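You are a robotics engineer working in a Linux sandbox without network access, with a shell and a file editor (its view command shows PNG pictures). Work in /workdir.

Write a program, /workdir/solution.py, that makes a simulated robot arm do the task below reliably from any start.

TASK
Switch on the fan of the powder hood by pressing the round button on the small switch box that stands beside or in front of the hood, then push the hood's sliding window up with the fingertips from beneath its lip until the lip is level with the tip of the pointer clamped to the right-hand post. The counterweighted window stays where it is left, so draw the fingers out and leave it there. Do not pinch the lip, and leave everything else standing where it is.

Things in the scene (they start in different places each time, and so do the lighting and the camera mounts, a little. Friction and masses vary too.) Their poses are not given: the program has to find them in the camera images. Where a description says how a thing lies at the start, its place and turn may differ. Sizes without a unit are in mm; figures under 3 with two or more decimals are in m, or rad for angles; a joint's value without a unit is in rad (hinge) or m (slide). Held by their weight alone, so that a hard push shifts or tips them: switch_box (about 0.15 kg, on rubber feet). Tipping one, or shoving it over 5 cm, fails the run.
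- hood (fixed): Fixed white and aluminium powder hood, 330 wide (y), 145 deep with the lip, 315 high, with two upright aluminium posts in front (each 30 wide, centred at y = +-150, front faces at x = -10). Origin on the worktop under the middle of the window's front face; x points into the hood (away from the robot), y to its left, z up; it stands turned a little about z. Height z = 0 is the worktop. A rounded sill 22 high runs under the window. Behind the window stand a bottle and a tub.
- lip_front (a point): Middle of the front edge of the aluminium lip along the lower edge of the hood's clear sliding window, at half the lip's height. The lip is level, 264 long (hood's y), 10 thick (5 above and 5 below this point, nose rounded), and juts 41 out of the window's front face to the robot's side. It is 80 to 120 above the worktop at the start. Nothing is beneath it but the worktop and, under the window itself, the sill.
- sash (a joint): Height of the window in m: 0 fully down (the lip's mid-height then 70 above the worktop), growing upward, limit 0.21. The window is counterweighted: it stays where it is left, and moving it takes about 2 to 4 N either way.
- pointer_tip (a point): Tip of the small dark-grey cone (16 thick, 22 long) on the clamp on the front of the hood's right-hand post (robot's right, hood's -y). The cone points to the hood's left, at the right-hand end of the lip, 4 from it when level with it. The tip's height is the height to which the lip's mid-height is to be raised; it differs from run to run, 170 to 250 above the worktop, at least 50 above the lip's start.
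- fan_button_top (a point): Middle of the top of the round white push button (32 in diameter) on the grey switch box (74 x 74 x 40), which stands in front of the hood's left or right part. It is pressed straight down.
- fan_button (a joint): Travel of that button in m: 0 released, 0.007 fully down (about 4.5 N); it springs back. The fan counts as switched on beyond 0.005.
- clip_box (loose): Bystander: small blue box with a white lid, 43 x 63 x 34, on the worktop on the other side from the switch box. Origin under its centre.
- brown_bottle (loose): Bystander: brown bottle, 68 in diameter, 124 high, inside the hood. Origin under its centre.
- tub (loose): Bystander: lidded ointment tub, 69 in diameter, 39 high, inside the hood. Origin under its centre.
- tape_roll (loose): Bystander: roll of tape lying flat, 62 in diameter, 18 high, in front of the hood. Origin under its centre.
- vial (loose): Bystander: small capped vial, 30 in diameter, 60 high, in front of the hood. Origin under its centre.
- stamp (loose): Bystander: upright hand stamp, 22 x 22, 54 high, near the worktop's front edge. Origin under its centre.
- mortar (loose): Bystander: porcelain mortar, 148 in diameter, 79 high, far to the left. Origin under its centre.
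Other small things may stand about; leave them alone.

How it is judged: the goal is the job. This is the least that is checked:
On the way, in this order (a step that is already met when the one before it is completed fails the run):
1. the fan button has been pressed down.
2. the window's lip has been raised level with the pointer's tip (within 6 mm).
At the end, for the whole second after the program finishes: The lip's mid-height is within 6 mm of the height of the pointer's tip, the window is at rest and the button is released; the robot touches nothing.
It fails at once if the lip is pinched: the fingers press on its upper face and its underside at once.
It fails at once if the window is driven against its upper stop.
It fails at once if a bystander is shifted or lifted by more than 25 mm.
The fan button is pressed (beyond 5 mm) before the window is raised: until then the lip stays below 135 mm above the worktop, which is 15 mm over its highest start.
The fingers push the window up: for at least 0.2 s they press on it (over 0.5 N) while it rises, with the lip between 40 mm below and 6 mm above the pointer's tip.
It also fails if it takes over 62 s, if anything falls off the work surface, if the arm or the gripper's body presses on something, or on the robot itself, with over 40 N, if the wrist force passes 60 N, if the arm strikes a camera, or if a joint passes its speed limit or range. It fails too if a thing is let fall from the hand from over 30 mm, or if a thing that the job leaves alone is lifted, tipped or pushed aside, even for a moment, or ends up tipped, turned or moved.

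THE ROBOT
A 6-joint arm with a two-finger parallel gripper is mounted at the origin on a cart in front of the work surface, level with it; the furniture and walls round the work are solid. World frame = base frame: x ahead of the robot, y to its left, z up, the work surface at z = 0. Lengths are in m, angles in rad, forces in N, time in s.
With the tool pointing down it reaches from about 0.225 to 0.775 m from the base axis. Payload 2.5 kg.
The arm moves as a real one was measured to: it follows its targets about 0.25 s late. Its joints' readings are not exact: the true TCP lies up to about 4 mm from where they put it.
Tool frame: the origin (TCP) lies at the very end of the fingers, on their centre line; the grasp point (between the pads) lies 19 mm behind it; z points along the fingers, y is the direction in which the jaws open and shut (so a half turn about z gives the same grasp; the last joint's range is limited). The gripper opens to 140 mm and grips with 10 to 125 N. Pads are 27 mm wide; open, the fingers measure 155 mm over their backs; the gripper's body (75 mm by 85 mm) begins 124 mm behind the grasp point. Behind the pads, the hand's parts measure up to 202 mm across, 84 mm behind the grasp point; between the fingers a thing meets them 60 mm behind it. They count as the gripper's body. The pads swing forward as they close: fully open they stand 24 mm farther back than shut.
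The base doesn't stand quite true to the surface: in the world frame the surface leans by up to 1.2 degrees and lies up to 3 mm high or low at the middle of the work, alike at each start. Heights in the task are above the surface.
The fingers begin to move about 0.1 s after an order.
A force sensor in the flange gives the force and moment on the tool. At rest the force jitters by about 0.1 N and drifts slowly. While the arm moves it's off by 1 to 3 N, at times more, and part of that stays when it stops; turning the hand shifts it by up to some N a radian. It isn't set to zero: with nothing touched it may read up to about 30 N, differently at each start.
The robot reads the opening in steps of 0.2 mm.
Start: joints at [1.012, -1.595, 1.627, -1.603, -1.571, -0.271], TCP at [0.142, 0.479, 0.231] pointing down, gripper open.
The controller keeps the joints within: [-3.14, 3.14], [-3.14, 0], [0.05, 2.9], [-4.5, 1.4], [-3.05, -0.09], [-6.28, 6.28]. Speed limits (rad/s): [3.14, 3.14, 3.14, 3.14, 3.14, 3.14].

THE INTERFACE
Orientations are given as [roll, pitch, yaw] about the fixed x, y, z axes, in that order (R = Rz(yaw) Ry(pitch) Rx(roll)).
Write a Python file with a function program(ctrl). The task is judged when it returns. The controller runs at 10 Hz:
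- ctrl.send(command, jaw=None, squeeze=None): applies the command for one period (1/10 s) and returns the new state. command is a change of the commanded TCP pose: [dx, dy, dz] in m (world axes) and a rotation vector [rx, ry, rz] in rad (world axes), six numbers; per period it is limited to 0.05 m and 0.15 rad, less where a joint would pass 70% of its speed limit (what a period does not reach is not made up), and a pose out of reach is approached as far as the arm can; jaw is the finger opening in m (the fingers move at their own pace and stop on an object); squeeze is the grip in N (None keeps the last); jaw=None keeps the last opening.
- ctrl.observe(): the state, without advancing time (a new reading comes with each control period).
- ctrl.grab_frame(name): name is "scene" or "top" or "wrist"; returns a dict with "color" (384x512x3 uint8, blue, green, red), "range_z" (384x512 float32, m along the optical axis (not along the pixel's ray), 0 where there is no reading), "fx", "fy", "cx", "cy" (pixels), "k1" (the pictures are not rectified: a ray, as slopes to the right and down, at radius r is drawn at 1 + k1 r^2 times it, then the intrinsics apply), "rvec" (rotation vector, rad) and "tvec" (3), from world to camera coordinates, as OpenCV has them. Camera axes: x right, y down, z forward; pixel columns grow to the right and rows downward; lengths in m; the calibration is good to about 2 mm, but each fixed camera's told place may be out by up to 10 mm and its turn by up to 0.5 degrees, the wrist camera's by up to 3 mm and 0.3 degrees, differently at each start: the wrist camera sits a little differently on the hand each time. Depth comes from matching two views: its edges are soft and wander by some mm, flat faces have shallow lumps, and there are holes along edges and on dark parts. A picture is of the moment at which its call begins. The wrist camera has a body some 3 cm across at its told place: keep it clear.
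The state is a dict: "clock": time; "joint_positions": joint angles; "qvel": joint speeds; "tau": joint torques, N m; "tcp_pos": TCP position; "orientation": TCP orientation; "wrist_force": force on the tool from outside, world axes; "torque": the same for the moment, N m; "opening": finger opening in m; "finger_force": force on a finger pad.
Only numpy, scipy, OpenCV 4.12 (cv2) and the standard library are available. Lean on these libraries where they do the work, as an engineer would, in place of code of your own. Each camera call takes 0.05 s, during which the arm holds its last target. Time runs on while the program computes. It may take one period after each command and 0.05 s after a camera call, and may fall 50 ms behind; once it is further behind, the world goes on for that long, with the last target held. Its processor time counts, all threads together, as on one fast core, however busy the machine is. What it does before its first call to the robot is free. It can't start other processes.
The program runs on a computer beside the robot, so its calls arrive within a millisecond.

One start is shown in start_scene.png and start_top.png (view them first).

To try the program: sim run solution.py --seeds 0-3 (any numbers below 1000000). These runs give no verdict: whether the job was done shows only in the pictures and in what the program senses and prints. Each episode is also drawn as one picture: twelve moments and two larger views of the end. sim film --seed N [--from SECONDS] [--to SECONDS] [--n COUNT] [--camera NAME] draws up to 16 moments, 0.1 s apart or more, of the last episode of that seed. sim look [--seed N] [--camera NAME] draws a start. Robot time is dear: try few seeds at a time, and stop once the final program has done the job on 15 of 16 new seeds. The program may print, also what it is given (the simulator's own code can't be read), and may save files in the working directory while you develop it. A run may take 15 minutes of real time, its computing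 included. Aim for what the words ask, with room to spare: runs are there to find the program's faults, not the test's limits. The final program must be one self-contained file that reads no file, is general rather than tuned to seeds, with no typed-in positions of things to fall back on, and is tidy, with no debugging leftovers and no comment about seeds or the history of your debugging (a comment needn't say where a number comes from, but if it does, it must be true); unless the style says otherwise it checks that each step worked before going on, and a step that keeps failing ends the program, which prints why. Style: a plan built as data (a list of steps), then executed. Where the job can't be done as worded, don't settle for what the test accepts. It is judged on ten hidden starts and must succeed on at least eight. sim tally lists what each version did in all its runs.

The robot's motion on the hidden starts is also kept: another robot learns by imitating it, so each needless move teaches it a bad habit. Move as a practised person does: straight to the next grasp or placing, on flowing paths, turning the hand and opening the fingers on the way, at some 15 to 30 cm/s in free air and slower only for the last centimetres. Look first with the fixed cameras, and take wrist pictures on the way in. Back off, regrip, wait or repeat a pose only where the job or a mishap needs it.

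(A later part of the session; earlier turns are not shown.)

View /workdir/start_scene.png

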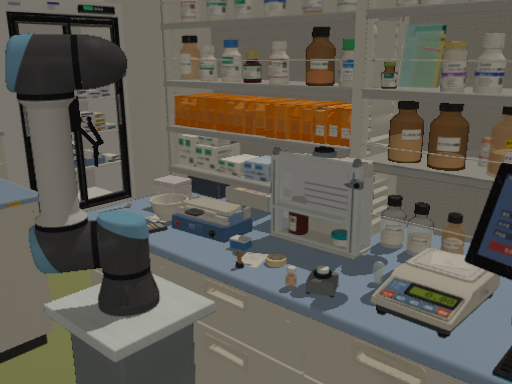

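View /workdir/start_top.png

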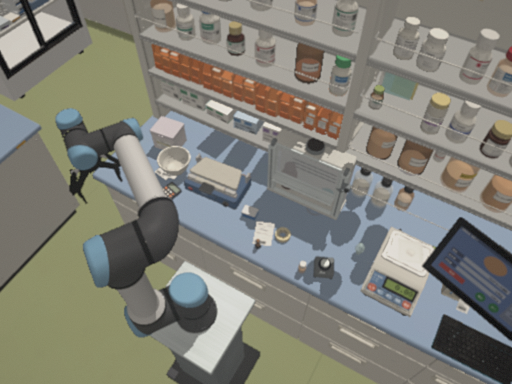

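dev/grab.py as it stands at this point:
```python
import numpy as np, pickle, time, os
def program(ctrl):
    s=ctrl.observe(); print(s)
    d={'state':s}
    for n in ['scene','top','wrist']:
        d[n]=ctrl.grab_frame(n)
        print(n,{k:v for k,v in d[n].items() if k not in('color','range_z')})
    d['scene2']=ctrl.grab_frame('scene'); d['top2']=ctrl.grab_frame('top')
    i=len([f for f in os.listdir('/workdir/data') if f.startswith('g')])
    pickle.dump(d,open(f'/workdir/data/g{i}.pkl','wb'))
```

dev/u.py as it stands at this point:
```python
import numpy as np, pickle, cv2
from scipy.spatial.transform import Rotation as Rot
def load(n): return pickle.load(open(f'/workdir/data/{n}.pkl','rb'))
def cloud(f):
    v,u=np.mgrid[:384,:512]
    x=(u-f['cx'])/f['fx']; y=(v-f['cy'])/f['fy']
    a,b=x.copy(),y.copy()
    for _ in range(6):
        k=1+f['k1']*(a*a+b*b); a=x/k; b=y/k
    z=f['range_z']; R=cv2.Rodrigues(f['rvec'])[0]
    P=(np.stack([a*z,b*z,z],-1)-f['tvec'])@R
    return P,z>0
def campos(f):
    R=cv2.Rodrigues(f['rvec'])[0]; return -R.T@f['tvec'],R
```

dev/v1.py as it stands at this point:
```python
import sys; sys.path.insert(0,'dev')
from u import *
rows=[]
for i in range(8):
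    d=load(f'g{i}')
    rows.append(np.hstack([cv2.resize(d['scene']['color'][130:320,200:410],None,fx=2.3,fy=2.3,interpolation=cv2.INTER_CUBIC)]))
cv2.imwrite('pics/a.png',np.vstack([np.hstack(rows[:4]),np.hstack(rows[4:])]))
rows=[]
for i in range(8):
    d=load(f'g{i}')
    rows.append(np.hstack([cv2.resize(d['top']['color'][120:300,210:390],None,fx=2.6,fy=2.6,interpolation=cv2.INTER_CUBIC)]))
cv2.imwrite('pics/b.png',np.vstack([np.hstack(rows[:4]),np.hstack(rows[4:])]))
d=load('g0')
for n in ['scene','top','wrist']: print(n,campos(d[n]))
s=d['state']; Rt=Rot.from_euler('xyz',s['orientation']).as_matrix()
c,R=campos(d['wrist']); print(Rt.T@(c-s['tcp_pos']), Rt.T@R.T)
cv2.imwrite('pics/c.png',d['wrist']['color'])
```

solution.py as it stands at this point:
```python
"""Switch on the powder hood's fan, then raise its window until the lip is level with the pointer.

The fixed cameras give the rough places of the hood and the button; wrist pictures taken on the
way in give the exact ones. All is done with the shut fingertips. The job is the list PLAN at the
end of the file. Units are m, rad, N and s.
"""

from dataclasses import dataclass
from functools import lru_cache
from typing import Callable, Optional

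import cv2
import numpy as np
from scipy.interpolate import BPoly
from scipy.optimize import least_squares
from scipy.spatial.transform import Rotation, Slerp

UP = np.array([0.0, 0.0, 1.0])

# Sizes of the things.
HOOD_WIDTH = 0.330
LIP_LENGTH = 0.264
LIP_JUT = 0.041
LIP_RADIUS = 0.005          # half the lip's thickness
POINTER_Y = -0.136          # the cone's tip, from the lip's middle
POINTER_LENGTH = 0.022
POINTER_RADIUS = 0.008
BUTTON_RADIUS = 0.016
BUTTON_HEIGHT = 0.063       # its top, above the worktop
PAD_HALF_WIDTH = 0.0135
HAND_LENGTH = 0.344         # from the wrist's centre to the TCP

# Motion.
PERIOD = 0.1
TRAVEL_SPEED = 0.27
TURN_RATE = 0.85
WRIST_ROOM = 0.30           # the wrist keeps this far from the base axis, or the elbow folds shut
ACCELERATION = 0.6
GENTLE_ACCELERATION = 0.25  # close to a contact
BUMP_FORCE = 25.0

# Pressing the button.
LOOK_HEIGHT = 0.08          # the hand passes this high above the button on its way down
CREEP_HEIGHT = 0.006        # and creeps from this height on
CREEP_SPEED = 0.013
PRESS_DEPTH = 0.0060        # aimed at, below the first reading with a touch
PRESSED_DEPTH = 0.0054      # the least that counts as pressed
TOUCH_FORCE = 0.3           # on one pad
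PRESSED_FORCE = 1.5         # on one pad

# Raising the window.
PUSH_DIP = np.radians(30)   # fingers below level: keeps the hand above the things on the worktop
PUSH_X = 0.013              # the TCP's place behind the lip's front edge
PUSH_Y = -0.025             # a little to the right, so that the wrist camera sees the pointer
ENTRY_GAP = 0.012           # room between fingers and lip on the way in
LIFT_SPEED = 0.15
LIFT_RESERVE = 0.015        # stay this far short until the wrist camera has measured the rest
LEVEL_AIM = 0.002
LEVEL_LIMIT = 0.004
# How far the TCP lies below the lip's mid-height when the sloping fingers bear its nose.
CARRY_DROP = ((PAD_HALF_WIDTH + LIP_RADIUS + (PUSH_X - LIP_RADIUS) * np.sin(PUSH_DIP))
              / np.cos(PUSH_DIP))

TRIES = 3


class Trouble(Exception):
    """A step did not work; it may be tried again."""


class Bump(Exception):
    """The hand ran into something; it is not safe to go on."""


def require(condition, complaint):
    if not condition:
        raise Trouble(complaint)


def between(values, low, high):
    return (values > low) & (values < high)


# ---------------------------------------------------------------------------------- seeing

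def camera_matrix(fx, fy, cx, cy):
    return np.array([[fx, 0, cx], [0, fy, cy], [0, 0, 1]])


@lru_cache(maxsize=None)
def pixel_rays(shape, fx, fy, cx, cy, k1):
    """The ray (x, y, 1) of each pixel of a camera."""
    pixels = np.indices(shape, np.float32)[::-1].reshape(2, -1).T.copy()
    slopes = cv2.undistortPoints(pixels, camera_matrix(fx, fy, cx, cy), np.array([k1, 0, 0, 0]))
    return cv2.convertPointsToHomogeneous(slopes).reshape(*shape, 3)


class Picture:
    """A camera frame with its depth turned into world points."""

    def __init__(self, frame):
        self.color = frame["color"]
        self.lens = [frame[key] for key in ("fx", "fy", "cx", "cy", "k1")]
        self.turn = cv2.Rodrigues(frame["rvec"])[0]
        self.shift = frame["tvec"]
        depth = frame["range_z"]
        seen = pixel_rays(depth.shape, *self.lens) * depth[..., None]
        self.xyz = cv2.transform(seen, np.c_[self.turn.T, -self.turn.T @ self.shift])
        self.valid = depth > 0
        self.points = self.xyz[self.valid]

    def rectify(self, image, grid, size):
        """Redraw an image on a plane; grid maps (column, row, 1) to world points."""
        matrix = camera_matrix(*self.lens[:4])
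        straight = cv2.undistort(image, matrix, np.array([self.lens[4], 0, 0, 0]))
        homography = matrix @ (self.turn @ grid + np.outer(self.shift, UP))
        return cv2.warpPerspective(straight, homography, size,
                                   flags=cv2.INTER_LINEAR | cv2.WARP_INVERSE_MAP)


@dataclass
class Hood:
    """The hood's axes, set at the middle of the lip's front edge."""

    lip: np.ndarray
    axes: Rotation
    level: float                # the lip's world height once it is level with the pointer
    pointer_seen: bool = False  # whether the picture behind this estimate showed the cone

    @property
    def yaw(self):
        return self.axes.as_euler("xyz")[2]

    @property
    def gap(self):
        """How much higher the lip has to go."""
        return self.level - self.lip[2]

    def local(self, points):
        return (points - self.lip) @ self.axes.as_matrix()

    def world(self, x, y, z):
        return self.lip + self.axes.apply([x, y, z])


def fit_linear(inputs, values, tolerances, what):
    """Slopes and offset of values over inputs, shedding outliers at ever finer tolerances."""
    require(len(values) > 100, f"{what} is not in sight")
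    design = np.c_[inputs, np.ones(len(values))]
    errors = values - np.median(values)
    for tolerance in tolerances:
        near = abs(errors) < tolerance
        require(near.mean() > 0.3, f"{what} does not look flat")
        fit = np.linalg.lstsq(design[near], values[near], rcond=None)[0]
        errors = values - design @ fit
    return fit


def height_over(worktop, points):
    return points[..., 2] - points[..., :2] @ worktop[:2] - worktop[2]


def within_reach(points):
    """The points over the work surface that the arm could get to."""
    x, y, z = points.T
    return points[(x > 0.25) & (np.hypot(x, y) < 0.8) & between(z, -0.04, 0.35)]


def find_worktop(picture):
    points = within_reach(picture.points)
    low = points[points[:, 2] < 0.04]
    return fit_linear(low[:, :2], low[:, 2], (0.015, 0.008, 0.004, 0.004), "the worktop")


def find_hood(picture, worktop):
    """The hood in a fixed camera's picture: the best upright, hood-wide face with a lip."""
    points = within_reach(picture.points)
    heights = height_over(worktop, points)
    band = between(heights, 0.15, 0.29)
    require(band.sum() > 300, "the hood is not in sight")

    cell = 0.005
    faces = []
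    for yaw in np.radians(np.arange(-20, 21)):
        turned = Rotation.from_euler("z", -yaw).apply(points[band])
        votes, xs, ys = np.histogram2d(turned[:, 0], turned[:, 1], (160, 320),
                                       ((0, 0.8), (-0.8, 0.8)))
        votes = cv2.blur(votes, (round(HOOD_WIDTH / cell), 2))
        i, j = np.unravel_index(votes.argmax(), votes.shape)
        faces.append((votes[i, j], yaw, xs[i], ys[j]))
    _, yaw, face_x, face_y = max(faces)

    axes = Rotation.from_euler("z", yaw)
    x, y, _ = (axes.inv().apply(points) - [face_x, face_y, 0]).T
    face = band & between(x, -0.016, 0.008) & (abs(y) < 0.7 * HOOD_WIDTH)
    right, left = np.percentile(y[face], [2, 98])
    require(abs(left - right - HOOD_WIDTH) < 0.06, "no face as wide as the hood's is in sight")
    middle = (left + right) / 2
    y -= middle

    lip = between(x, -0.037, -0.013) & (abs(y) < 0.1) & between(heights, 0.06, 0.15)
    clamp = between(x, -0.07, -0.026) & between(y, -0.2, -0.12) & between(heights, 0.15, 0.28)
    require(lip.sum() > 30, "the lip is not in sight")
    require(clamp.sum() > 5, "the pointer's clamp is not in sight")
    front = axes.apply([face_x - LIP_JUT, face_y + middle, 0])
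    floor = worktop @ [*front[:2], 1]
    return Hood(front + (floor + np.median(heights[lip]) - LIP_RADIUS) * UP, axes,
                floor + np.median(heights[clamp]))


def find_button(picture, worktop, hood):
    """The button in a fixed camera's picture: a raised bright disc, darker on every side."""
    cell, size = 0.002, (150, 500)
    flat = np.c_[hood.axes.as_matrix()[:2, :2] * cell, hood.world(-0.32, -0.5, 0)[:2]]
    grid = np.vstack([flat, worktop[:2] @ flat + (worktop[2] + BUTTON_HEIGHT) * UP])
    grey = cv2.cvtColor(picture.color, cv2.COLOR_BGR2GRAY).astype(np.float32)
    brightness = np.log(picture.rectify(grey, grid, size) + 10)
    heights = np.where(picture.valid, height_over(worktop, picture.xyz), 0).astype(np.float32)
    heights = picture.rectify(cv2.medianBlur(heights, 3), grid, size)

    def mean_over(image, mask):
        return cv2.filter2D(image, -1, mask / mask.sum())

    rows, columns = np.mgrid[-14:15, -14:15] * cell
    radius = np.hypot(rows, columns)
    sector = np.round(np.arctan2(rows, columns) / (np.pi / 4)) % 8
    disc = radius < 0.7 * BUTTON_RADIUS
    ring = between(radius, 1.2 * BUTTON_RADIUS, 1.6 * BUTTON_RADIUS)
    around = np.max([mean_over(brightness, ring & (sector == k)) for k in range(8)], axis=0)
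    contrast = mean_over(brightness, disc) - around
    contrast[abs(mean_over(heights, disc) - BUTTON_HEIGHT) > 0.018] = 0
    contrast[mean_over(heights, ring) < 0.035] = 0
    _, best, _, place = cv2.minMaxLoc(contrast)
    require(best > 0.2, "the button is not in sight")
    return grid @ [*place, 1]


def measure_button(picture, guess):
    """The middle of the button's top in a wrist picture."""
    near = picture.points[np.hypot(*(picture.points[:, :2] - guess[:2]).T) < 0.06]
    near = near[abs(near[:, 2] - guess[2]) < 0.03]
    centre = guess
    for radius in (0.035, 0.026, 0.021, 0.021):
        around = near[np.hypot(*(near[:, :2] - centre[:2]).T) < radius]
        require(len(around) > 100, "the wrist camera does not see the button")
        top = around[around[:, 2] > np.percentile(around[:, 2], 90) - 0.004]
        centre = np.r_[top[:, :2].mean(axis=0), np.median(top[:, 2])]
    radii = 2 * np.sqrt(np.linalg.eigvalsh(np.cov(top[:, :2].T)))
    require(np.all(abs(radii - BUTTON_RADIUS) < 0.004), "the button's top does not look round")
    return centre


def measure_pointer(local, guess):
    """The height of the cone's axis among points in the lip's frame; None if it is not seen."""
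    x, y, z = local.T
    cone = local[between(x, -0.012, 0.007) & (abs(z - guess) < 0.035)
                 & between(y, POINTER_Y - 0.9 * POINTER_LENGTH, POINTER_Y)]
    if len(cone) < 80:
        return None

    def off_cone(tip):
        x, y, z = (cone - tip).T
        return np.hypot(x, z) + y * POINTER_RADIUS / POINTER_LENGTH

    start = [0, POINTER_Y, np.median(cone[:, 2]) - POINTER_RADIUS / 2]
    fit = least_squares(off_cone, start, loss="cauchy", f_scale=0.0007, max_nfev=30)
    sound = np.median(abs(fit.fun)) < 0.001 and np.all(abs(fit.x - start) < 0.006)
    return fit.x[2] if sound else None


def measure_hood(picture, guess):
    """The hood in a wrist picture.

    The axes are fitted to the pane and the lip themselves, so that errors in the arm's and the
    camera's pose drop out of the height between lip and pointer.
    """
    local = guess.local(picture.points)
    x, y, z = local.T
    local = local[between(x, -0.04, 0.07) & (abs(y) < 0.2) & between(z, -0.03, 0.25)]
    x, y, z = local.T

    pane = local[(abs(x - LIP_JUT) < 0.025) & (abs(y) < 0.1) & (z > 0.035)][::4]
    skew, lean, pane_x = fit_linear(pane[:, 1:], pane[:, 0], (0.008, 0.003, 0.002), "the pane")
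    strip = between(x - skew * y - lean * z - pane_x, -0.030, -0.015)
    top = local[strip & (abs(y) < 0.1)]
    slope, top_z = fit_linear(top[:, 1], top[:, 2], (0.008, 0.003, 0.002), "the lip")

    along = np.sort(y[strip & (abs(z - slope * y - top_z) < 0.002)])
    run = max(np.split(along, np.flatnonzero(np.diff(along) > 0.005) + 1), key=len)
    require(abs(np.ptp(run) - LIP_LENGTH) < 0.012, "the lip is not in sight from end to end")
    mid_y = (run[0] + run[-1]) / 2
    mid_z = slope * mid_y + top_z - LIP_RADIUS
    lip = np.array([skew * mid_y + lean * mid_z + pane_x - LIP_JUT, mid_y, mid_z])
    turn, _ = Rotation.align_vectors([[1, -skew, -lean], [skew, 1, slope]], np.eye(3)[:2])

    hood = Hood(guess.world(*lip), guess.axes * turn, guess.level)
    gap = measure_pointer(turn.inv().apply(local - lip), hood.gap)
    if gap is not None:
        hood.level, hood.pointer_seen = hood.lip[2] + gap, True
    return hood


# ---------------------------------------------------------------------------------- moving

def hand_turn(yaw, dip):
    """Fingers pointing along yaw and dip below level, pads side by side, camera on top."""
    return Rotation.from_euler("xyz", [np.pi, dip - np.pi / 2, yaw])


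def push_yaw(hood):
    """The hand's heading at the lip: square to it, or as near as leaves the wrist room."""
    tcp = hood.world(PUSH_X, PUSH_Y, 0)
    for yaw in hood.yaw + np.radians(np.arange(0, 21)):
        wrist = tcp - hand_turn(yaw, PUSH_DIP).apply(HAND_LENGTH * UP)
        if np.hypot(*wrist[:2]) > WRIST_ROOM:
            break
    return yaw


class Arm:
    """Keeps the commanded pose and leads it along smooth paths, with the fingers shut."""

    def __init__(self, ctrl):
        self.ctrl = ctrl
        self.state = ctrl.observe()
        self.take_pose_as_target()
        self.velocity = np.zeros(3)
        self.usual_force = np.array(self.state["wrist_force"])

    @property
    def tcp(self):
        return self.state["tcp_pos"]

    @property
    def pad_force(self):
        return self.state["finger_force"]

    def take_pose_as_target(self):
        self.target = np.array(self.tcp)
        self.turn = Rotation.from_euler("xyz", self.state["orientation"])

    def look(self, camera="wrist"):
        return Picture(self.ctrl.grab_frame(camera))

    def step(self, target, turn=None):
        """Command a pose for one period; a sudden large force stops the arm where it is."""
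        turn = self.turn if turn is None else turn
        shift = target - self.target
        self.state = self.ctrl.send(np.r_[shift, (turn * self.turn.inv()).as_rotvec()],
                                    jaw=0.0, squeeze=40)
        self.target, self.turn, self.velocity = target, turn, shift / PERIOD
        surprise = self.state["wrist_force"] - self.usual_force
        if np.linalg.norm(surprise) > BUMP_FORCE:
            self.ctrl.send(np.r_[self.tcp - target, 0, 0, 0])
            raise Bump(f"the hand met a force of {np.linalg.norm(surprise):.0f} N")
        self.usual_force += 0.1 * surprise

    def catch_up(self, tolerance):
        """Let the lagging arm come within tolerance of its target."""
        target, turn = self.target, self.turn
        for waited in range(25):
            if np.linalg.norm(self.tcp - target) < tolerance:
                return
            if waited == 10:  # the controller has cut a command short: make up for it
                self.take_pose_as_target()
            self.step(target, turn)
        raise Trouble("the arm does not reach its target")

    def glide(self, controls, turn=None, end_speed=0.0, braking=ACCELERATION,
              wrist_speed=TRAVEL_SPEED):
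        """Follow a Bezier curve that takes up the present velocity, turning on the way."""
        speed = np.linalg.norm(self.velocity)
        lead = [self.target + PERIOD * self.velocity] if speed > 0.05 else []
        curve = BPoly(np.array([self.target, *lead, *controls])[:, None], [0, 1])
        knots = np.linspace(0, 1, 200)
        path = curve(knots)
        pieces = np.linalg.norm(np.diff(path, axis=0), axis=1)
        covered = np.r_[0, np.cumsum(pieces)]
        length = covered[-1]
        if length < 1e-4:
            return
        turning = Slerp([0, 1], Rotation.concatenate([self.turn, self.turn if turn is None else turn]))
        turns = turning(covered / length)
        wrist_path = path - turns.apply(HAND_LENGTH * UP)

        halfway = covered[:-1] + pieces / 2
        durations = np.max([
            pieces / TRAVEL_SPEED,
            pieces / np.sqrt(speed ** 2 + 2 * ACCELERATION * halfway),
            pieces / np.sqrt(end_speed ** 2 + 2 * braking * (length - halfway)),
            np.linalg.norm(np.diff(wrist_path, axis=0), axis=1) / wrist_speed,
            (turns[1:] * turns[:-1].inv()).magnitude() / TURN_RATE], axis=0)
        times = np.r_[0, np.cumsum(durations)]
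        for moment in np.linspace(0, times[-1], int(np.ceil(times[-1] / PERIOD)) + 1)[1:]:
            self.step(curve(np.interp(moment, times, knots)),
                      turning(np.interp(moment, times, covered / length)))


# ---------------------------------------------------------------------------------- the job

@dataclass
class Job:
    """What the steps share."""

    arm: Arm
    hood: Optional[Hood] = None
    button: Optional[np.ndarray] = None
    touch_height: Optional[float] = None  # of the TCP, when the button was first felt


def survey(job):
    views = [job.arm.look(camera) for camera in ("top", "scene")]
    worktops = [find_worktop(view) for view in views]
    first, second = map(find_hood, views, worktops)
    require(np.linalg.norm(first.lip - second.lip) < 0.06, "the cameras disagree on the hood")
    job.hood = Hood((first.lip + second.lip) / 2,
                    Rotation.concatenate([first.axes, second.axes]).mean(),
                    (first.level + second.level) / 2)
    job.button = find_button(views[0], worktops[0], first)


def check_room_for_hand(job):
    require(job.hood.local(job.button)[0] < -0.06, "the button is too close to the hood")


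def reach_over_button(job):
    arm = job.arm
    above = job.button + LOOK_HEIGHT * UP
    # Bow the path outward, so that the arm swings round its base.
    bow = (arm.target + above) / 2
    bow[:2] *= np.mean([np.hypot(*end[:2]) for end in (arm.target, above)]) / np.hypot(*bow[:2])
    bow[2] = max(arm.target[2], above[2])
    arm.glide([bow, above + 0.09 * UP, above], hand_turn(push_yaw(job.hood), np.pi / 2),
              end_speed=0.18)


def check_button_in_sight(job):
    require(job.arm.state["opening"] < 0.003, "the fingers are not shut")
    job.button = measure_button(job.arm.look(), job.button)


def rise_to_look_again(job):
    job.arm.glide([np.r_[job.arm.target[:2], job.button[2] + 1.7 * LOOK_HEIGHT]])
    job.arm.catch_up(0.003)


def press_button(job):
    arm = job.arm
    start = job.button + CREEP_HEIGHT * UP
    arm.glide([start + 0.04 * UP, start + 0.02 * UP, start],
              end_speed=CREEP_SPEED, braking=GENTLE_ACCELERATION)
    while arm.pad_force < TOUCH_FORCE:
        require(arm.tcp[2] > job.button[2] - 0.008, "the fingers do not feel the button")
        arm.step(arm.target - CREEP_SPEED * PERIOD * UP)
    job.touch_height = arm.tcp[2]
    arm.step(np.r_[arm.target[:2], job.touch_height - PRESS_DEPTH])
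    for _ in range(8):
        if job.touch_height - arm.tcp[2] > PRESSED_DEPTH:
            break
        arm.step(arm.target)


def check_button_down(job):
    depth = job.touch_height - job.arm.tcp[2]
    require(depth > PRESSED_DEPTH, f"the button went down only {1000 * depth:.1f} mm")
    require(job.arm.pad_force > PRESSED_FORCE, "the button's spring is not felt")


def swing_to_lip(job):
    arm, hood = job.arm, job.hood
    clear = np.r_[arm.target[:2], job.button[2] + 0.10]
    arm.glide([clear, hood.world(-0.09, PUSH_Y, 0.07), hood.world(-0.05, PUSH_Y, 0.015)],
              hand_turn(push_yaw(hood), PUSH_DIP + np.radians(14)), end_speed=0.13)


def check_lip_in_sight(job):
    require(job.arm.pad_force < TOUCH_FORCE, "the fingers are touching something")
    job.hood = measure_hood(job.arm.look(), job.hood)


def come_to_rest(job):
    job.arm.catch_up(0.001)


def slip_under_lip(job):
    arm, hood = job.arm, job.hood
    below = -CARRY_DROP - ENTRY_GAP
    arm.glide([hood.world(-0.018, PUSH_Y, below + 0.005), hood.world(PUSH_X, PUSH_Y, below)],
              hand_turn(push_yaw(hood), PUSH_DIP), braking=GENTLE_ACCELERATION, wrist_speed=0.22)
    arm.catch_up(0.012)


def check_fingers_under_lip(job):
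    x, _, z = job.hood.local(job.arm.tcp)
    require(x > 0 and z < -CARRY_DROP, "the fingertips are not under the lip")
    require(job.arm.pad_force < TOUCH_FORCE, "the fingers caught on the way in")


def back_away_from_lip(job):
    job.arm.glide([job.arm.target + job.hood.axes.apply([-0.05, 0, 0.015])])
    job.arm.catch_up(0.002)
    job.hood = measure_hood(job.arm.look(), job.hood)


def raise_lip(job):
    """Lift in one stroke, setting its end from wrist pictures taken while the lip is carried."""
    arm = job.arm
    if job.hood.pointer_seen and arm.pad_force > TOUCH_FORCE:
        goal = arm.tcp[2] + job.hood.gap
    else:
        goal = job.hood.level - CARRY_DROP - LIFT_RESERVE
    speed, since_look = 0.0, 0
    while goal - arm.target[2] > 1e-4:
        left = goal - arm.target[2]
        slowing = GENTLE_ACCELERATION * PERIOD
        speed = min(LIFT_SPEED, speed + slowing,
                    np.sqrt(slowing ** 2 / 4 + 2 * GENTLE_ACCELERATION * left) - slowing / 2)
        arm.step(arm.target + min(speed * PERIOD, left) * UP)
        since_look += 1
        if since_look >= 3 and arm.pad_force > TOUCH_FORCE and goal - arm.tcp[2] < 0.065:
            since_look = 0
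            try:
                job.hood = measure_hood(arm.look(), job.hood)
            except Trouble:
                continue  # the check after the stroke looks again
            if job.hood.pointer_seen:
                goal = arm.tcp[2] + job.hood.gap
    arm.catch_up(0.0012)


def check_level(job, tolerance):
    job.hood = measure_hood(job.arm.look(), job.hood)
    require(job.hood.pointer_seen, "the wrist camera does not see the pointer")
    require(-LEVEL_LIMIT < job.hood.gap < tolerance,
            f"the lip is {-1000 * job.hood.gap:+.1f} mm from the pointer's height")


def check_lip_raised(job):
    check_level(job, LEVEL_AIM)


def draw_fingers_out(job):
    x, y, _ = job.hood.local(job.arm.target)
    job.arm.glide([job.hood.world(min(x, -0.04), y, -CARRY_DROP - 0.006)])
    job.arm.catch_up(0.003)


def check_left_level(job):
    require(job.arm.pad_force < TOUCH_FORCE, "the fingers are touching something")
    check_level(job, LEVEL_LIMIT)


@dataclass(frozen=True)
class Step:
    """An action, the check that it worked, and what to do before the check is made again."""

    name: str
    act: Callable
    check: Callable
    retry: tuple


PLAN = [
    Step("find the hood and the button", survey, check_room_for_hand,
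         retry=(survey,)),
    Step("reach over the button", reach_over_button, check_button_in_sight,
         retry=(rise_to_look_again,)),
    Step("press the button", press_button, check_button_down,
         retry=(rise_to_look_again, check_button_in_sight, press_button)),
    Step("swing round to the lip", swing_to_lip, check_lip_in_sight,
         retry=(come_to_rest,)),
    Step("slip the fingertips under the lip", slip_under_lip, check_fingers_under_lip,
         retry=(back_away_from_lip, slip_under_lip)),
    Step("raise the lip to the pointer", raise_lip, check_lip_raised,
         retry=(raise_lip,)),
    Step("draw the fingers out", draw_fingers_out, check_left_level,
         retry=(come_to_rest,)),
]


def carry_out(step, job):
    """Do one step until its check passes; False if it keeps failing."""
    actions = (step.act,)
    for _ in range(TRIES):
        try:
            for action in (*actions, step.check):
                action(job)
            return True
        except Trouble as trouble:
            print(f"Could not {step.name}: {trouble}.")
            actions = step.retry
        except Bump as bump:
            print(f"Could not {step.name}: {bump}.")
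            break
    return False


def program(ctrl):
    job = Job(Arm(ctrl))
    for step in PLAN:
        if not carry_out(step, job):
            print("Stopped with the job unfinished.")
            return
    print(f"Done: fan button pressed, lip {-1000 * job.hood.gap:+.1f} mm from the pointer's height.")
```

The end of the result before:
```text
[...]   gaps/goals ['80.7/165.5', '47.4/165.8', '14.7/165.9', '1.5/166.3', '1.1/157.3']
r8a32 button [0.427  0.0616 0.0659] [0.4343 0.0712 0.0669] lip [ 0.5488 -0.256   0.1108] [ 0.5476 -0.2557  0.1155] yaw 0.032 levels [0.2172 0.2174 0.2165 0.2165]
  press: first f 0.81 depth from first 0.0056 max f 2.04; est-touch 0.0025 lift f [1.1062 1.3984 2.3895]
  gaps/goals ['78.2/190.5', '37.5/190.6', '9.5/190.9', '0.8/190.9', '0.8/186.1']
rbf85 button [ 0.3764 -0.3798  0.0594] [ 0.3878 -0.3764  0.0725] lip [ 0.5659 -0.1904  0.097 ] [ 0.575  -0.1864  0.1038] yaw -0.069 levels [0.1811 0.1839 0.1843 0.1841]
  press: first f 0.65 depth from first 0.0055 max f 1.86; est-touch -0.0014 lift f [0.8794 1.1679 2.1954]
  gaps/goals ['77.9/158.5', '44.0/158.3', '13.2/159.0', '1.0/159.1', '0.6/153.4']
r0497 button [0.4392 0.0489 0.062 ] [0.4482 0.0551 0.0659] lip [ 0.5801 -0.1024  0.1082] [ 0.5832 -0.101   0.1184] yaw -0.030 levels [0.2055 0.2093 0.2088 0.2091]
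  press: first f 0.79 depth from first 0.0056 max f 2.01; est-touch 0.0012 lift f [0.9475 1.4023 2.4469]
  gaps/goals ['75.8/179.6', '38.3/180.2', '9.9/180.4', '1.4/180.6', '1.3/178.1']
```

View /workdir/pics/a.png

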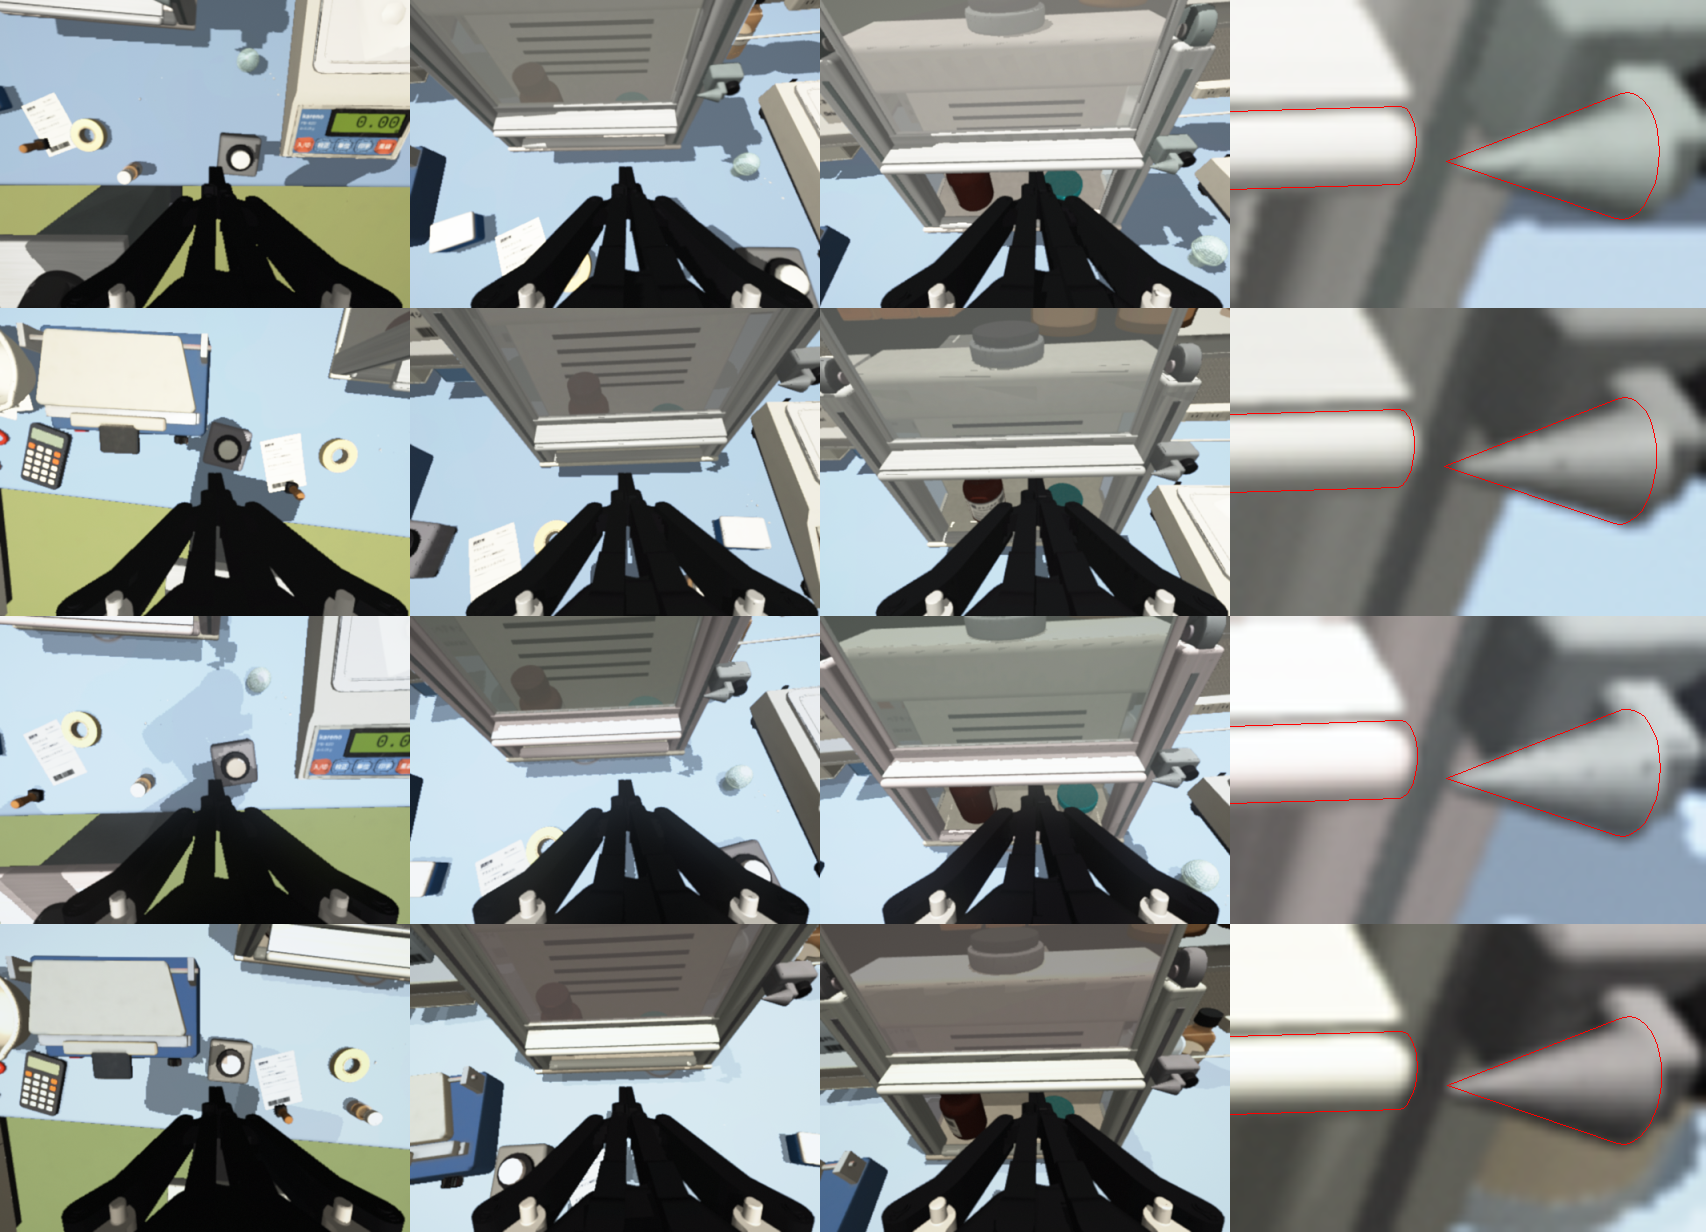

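```bash
cd /workdir; python3 - <<'E'
s=open('solution.py').read()
def rep(a,b):
    global s
    assert s.count(a)==1,a
    s=s.replace(a,b)
rep("LOOK_HEIGHT = 0.08 ","LOOK_HEIGHT = 0.10 ")
rep("""PRESS_DEPTH = 0.0060        # aimed at, below the first reading with a touch
PRESSED_DEPTH = 0.0054      # the least that counts as pressed
TOUCH_FORCE = 0.3           # on one pad
PRESSED_FORCE = 1.5         # on one pad
""","""PRESS_DEPTH = 0.0069        # just short of the button's stop, which the stiff arm would hit hard
PRESSED_DEPTH = 0.0055      # the least that is taken as switched on
TOUCH_FORCE = 0.3           # this and the next two as read on one pad
SPRING_PRELOAD = 0.6
SPRING_RATE = 220.0
""")
rep("""LEVEL_AIM = 0.002
LEVEL_LIMIT = 0.004
""","""ARM_SAG = 0.0006            # under the window's drag
LEVEL_AIM = 0.0025          # a lip that is lower than this is pushed on
LEVEL_LIMIT = 0.004
""")
rep("HAND_LENGTH = 0.344 ","CAMERA_OFFSET = 0.08        # of the wrist camera from the fingers' centre line\nHAND_LENGTH = 0.344 ")
rep("touch_height: Optional[float] = None  # of the TCP, when the button was first felt",
"""touch_height: Optional[float] = None  # of the TCP, where it just meets the released button""")
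rep('''def check_room_for_hand(job):
    require(job.hood.local(job.button)[0] < -0.06, "the button is too close to the hood")
''','''def check_room_for_hand(job):
    x, y, _ = job.hood.local(job.button)
    require(x + CAMERA_OFFSET < 0 or abs(y) > HOOD_WIDTH / 2 + 0.07,
            "the button is too close to the hood for the wrist camera to pass")
''')
rep("[bow, above + 0.09 * UP, above]","[bow, above + 0.08 * UP, above]")
rep("end_speed=0.18)","end_speed=0.2)")
rep("1.7 * LOOK_HEIGHT","1.5 * LOOK_HEIGHT")
a=s.index("    while arm.pad_force < TOUCH_FORCE:"); b=s.index("def swing_to_lip")
s=s[:a]+'''    last_free = arm.tcp[2]
    while arm.pad_force < TOUCH_FORCE:
        last_free = arm.tcp[2]
        require(last_free > job.button[2] - 0.008, "the fingers do not feel the button")
        arm.step(arm.target - CREEP_SPEED * PERIOD * UP)
    # The touch began between two readings; the spring's force tells where.
    sunk = (arm.pad_force - SPRING_PRELOAD) / SPRING_RATE
    job.touch_height = np.clip(arm.tcp[2] + sunk, arm.tcp[2], last_free)
    bottom = np.r_[arm.target[:2], job.touch_height - PRESS_DEPTH]
    for _ in range(8):
        arm.step(bottom)
        if arm.tcp[2] - bottom[2] < 0.0007:
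            break


def check_button_down(job):
    depth = job.touch_height - job.arm.tcp[2]
    require(depth > PRESSED_DEPTH, f"the button went down only {1000 * depth:.1f} mm")
    require(job.arm.pad_force > 2 * SPRING_PRELOAD, "the button's spring is not felt")


'''+s[b:]
a=s.index("def raise_lip"); b=s.index("def check_level")
s=s[:a]+'''def lift_goal(job):
    """The TCP's height at the end of the lift, as the latest picture has it."""
    if job.hood.pointer_seen and job.arm.pad_force > TOUCH_FORCE:
        return job.arm.tcp[2] + job.hood.gap + ARM_SAG
    return job.hood.level - CARRY_DROP - LIFT_RESERVE


def raise_lip(job):
    """Lift in one stroke, setting its end from wrist pictures taken while the lip is carried."""
    arm = job.arm
    goal, speed, since_look = lift_goal(job), 0.0, 0
    change = GENTLE_ACCELERATION * PERIOD
    while (left := goal - arm.target[2]) > 1e-4:
        can_stop_from = np.sqrt(change ** 2 / 4 + 2 * GENTLE_ACCELERATION * left) - change / 2
        speed = min(LIFT_SPEED, speed + change, can_stop_from)
        arm.step(arm.target + min(speed * PERIOD, left) * UP)
        since_look += 1
        if since_look >= 4 and arm.pad_force > TOUCH_FORCE and 0.01 < goal - arm.tcp[2] < 0.06:
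            since_look = 0
            with suppress(Trouble):  # the check after the stroke looks again
                job.hood = measure_hood(arm.look(), job.hood)
                if job.hood.pointer_seen:
                    goal = lift_goal(job)
    arm.catch_up(0.0014)


'''+s[b:]
rep("from dataclasses","from contextlib import suppress\nfrom dataclasses")
rep("cell, size = 0.002, (150, 500)","cell, size = 0.002, (190, 500)")
open('solution.py','w').write(s)
E
cat > dev/grab.py <<'E'
import pickle,hashlib
def program(ctrl):
    d={n:ctrl.grab_frame(n) for n in('top','scene')}
    n='s'+hashlib.md5(d['top']['tvec'].tobytes()).hexdigest()[:4]; print(n)
    pickle.dump(d,open(f'/workdir/data/{n}.pkl','wb'))
E
sim run dev/grab.py --seeds 100-123 | grep -v "peaks\|printed" | paste - - | head -30
cat > dev/t3.py <<'E'
import sys,glob,os; sys.path[:0]=['dev','.']
from u import load
import solution as S, numpy as np, cv2
np.set_printoptions(precision=3,suppress=True,linewidth=190)
mm=cv2.minMaxLoc; info=[]
def spy(c):
    r=mm(c); c=c.copy(); cv2.circle(c,r[3],15,0,-1); info[:]=[r[1],c.max()]; return r
cv2.minMaxLoc=spy
ims=[]
for f in sorted(glob.glob('data/[gs]*.pkl')):
    n=os.path.basename(f)[:-4]; d=load(n)
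    try:
        p=S.Picture(d['top']); w=S.find_worktop(p); h=S.find_hood(p,w); b=S.find_button(p,w,h)
        q=S.Picture(d['scene']); g=S.find_hood(q,S.find_worktop(q))
        print(n,h.lip,'%5.1f'%np.degrees(h.yaw),'gap %.3f'%h.gap,'d',g.lip-h.lip,'%4.1f %6.3f'%(np.degrees(g.yaw-h.yaw),g.gap-h.gap),b,h.local(b)[:2],np.array(info))
        u=cv2.projectPoints(np.array([b,h.lip]),d['top']['rvec'],d['top']['tvec'],S.camera_matrix(*p.lens[:4]),np.array([p.lens[4],0,0,0]))[0][:,0]
        im=d['top']['color'].copy()
        for k in u: cv2.circle(im,tuple(k.astype(int)),8,(0,0,255))
        if n[0]=='s': ims.append(cv2.resize(im[130:300,210:390],None,fx=1.7,fy=1.7))
    except S.Trouble as e: print(n,e)
cv2.imwrite('pics/a.png',np.vstack([np.hstack(ims[i:i+6]) for i in range(0,len(ims)//6*6,6)]))
E
python3 dev/t3.py
```

View /workdir/pics/a.png

```text
seed 100: ran (1.4 s)	    sb32c
seed 101: ran (1.4 s)	    s974f
seed 102: ran (1.4 s)	    s4ffc
seed 103: ran (1.4 s)	    s6469
seed 104: ran (1.4 s)	    sbd2a
seed 105: ran (1.4 s)	    s7518
seed 106: ran (1.4 s)	    sdb4d
seed 107: ran (1.4 s)	    sce44
seed 108: ran (1.4 s)	    s7e48
seed 109: ran (1.4 s)	    saa3c
seed 110: ran (1.4 s)	    s9537
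seed 111: ran (1.4 s)	    sc9b2
seed 112: ran (1.4 s)	    s1677
seed 113: ran (1.4 s)	    s0f97
seed 114: ran (1.4 s)	    s08da
seed 115: ran (1.4 s)	    sa45d
seed 116: ran (1.4 s)	    s2f46
seed 117: ran (1.4 s)	    s622b
seed 118: ran (1.4 s)	    s3fa1
seed 119: ran (1.4 s)	    sa24f
seed 120: ran (1.4 s)	    sdd52
seed 121: ran (1.4 s)	    sfa2d
seed 122: ran (1.4 s)	    s8122
seed 123: ran (1.4 s)	    sd734
24 run	
g0 [ 0.563 -0.074  0.113]   5.0 gap 0.125 d [ 0.007 -0.022  0.004]  0.0  0.006 [ 0.413 -0.336  0.069] [-0.172 -0.248] [0.499 0.231]
g1 [ 0.549 -0.26   0.116]   1.0 gap 0.106 d [ 0.     0.008 -0.009] -1.0  0.002 [0.427 0.06  0.065] [-0.116  0.322] [0.473 0.226]
g2 [ 0.564 -0.163  0.12 ]  -4.0 gap 0.084 d [-0.01  0.   -0.01]  2.0 -0.003 [ 0.361 -0.401  0.084] [-0.186 -0.252] [0.54  0.225]
g3 [ 0.578 -0.166  0.104]  -7.0 gap 0.127 d [-0.004 -0.01  -0.002]  1.0  0.006 [ 0.45  -0.007  0.075] [-0.146  0.142] [0.472 0.217]
g4 [ 0.579 -0.105  0.11 ]  -3.0 gap 0.097 d [ 0.004  0.005 -0.001] -1.0 -0.003 [0.439 0.049 0.062] [-0.148  0.146] [0.426 0.229]
g5 [ 0.566 -0.157  0.125]  -1.0 gap 0.109 d [0.003 0.003 0.003] -1.0  0.002 [ 0.442 -0.055  0.073] [-0.126  0.1  ] [0.354 0.184]
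g6 [ 0.567 -0.189  0.09 ]  -6.0 gap 0.079 d [-0.003 -0.001  0.015]  1.0  0.002 [ 0.376 -0.38   0.06 ] [-0.17 -0.21] [0.438 0.218]
g7 [ 0.541 -0.078  0.103]   4.0 gap 0.079 d [ 0.001 -0.013 -0.01 ]  0.0  0.007 [ 0.408 -0.304  0.075] [-0.148 -0.216] [0.424 0.21 ]
s08da [ 0.562 -0.189  0.114]   1.0 gap 0.094 d [0.007 0.007 0.012]  2.0 -0.003 [0.439 0.007 0.063] [-0.12   0.198] [0.423 0.236]
s0f97 [ 0.586 -0.129  0.103]  -4.0 gap 0.070 d [-0.015  0.007 -0.001]  0.0  0.014 [ 0.427 -0.346  0.076] [-0.144 -0.228] [0.46  0.183]
s1677 [ 0.559 -0.134  0.122]  -5.0 gap 0.127 d [-0.002 -0.025 -0.015]  0.0  0.001 [ 0.431 -0.016  0.077] [-0.138  0.106] [0.44  0.215]
s2f46 [ 0.549 -0.202  0.114]  -3.0 gap 0.078 d [-0.005 -0.007  0.007]  0.0 -0.002 [ 0.402 -0.37   0.067] [-0.138 -0.176] [0.438 0.204]
s3fa1 [ 0.579 -0.087  0.086]  -4.0 gap 0.136 d [-0.01   0.002 -0.012]  0.0  0.006 [ 0.519 -0.411  0.073] [-0.038 -0.328] [0.383 0.118]
s4ffc [ 0.547 -0.07   0.098]  -2.0 gap 0.155 d [-0.011 -0.01  -0.004] -1.0  0.005 [ 0.449 -0.397  0.081] [-0.086 -0.33 ] [0.458 0.128]
s622b [ 0.578 -0.175  0.12 ]  -2.0 gap 0.109 d [-0.    -0.011 -0.005]  0.0  0.001 [ 0.41  -0.348  0.069] [-0.162 -0.178] [0.584 0.233]
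s6469 [ 0.563 -0.153  0.12 ]   3.0 gap 0.076 d [-0.005 -0.032  0.   ]  1.0  0.001 [ 0.471 -0.352  0.069] [-0.102 -0.194] [0.367 0.238]
s7518 [ 0.588 -0.069  0.088]  -1.0 gap 0.155 d [-0.019 -0.017  0.008]  1.0  0.003 [0.486 0.055 0.064] [-0.104  0.122] [0.333 0.087]
s7e48 [ 0.582 -0.128  0.106]  -1.0 gap 0.108 d [-0.002 -0.005 -0.006] -1.0 -0.005 [ 0.472 -0.     0.065] [-0.112  0.126] [0.463 0.222]
s8122 [ 0.57  -0.186  0.117]  -3.0 gap 0.114 d [0.005 0.001 0.01 ]  0.0  0.001 [ 0.411 -0.358  0.066] [-0.15 -0.18] [0.476 0.191]
s9537 [ 0.569 -0.139  0.114]   0.0 gap 0.057 d [ 0.018 -0.009  0.007]  1.0  0.003 [ 0.437 -0.315  0.065] [-0.132 -0.176] [0.599 0.217]
s974f [ 0.585 -0.156  0.086]   2.0 gap 0.161 d [-0.001  0.008 -0.003] -2.0 -0.006 [ 0.457 -0.349  0.07 ] [-0.134 -0.188] [0.453 0.232]
sa24f [ 0.588 -0.098  0.104]  -5.0 gap 0.114 d [-0.011 -0.026  0.001]  1.0  0.001 [ 0.404 -0.387  0.072] [-0.158 -0.304] [0.524 0.236]
sa45d [ 0.564 -0.172  0.108]   3.0 gap 0.114 d [ 0.006 -0.01   0.001]  0.0  0.004 [ 0.466 -0.362  0.071] [-0.108 -0.184] [0.389 0.21 ]
saa3c [ 0.567 -0.112  0.086]  -1.0 gap 0.098 d [0.008 0.02  0.005] -2.0 -0.002 [ 0.475 -0.002  0.059] [-0.094  0.108] [0.418 0.232]
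sb32c [ 0.576 -0.139  0.093]  -4.0 gap 0.141 d [0.018 0.009 0.007] -2.0  0.001 [ 0.467 -0.316  0.071] [-0.096 -0.184] [0.229 0.178]
sbd2a [ 0.569 -0.108  0.087]  -3.0 gap 0.137 d [ 0.021 -0.005  0.002] -3.0 -0.003 [0.43  0.035 0.056] [-0.146  0.136] [0.464 0.228]
sc9b2 [ 0.557 -0.163  0.105]   1.0 gap 0.129 d [-0.01   0.005  0.016]  0.0 -0.002 [ 0.473 -0.276  0.064] [-0.086 -0.112] [0.779 0.228]
sce44 [ 0.571 -0.154  0.087]   4.0 gap 0.115 d [ 0.007  0.002 -0.005] -1.0  0.005 [ 0.367 -0.296  0.07 ] [-0.214 -0.128] [0.423 0.234]
sd734 [ 0.578 -0.176  0.116]  -2.0 gap 0.148 d [-0.004 -0.025 -0.001] -1.0 -0.003 [ 0.458 -0.36   0.081] [-0.114 -0.188] [0.417 0.218]
sdb4d [ 0.586 -0.199  0.107]  -1.0 gap 0.091 d [-0.002 -0.001  0.013]  1.0 -0.002 [ 0.448 -0.034  0.062] [-0.14   0.162] [0.498 0.235]
sdd52 [ 0.583 -0.2    0.081]   1.0 gap 0.127 d [ 0.    -0.003  0.014]  0.0  0.004 [0.459 0.01  0.054] [-0.12   0.212] [0.366 0.222]
sfa2d [ 0.567 -0.174  0.1  ]   1.0 gap 0.113 d [ 0.014  0.011 -0.001] -2.0 -0.006 [ 0.365 -0.382  0.073] [-0.206 -0.204] [0.521 0.189]
```

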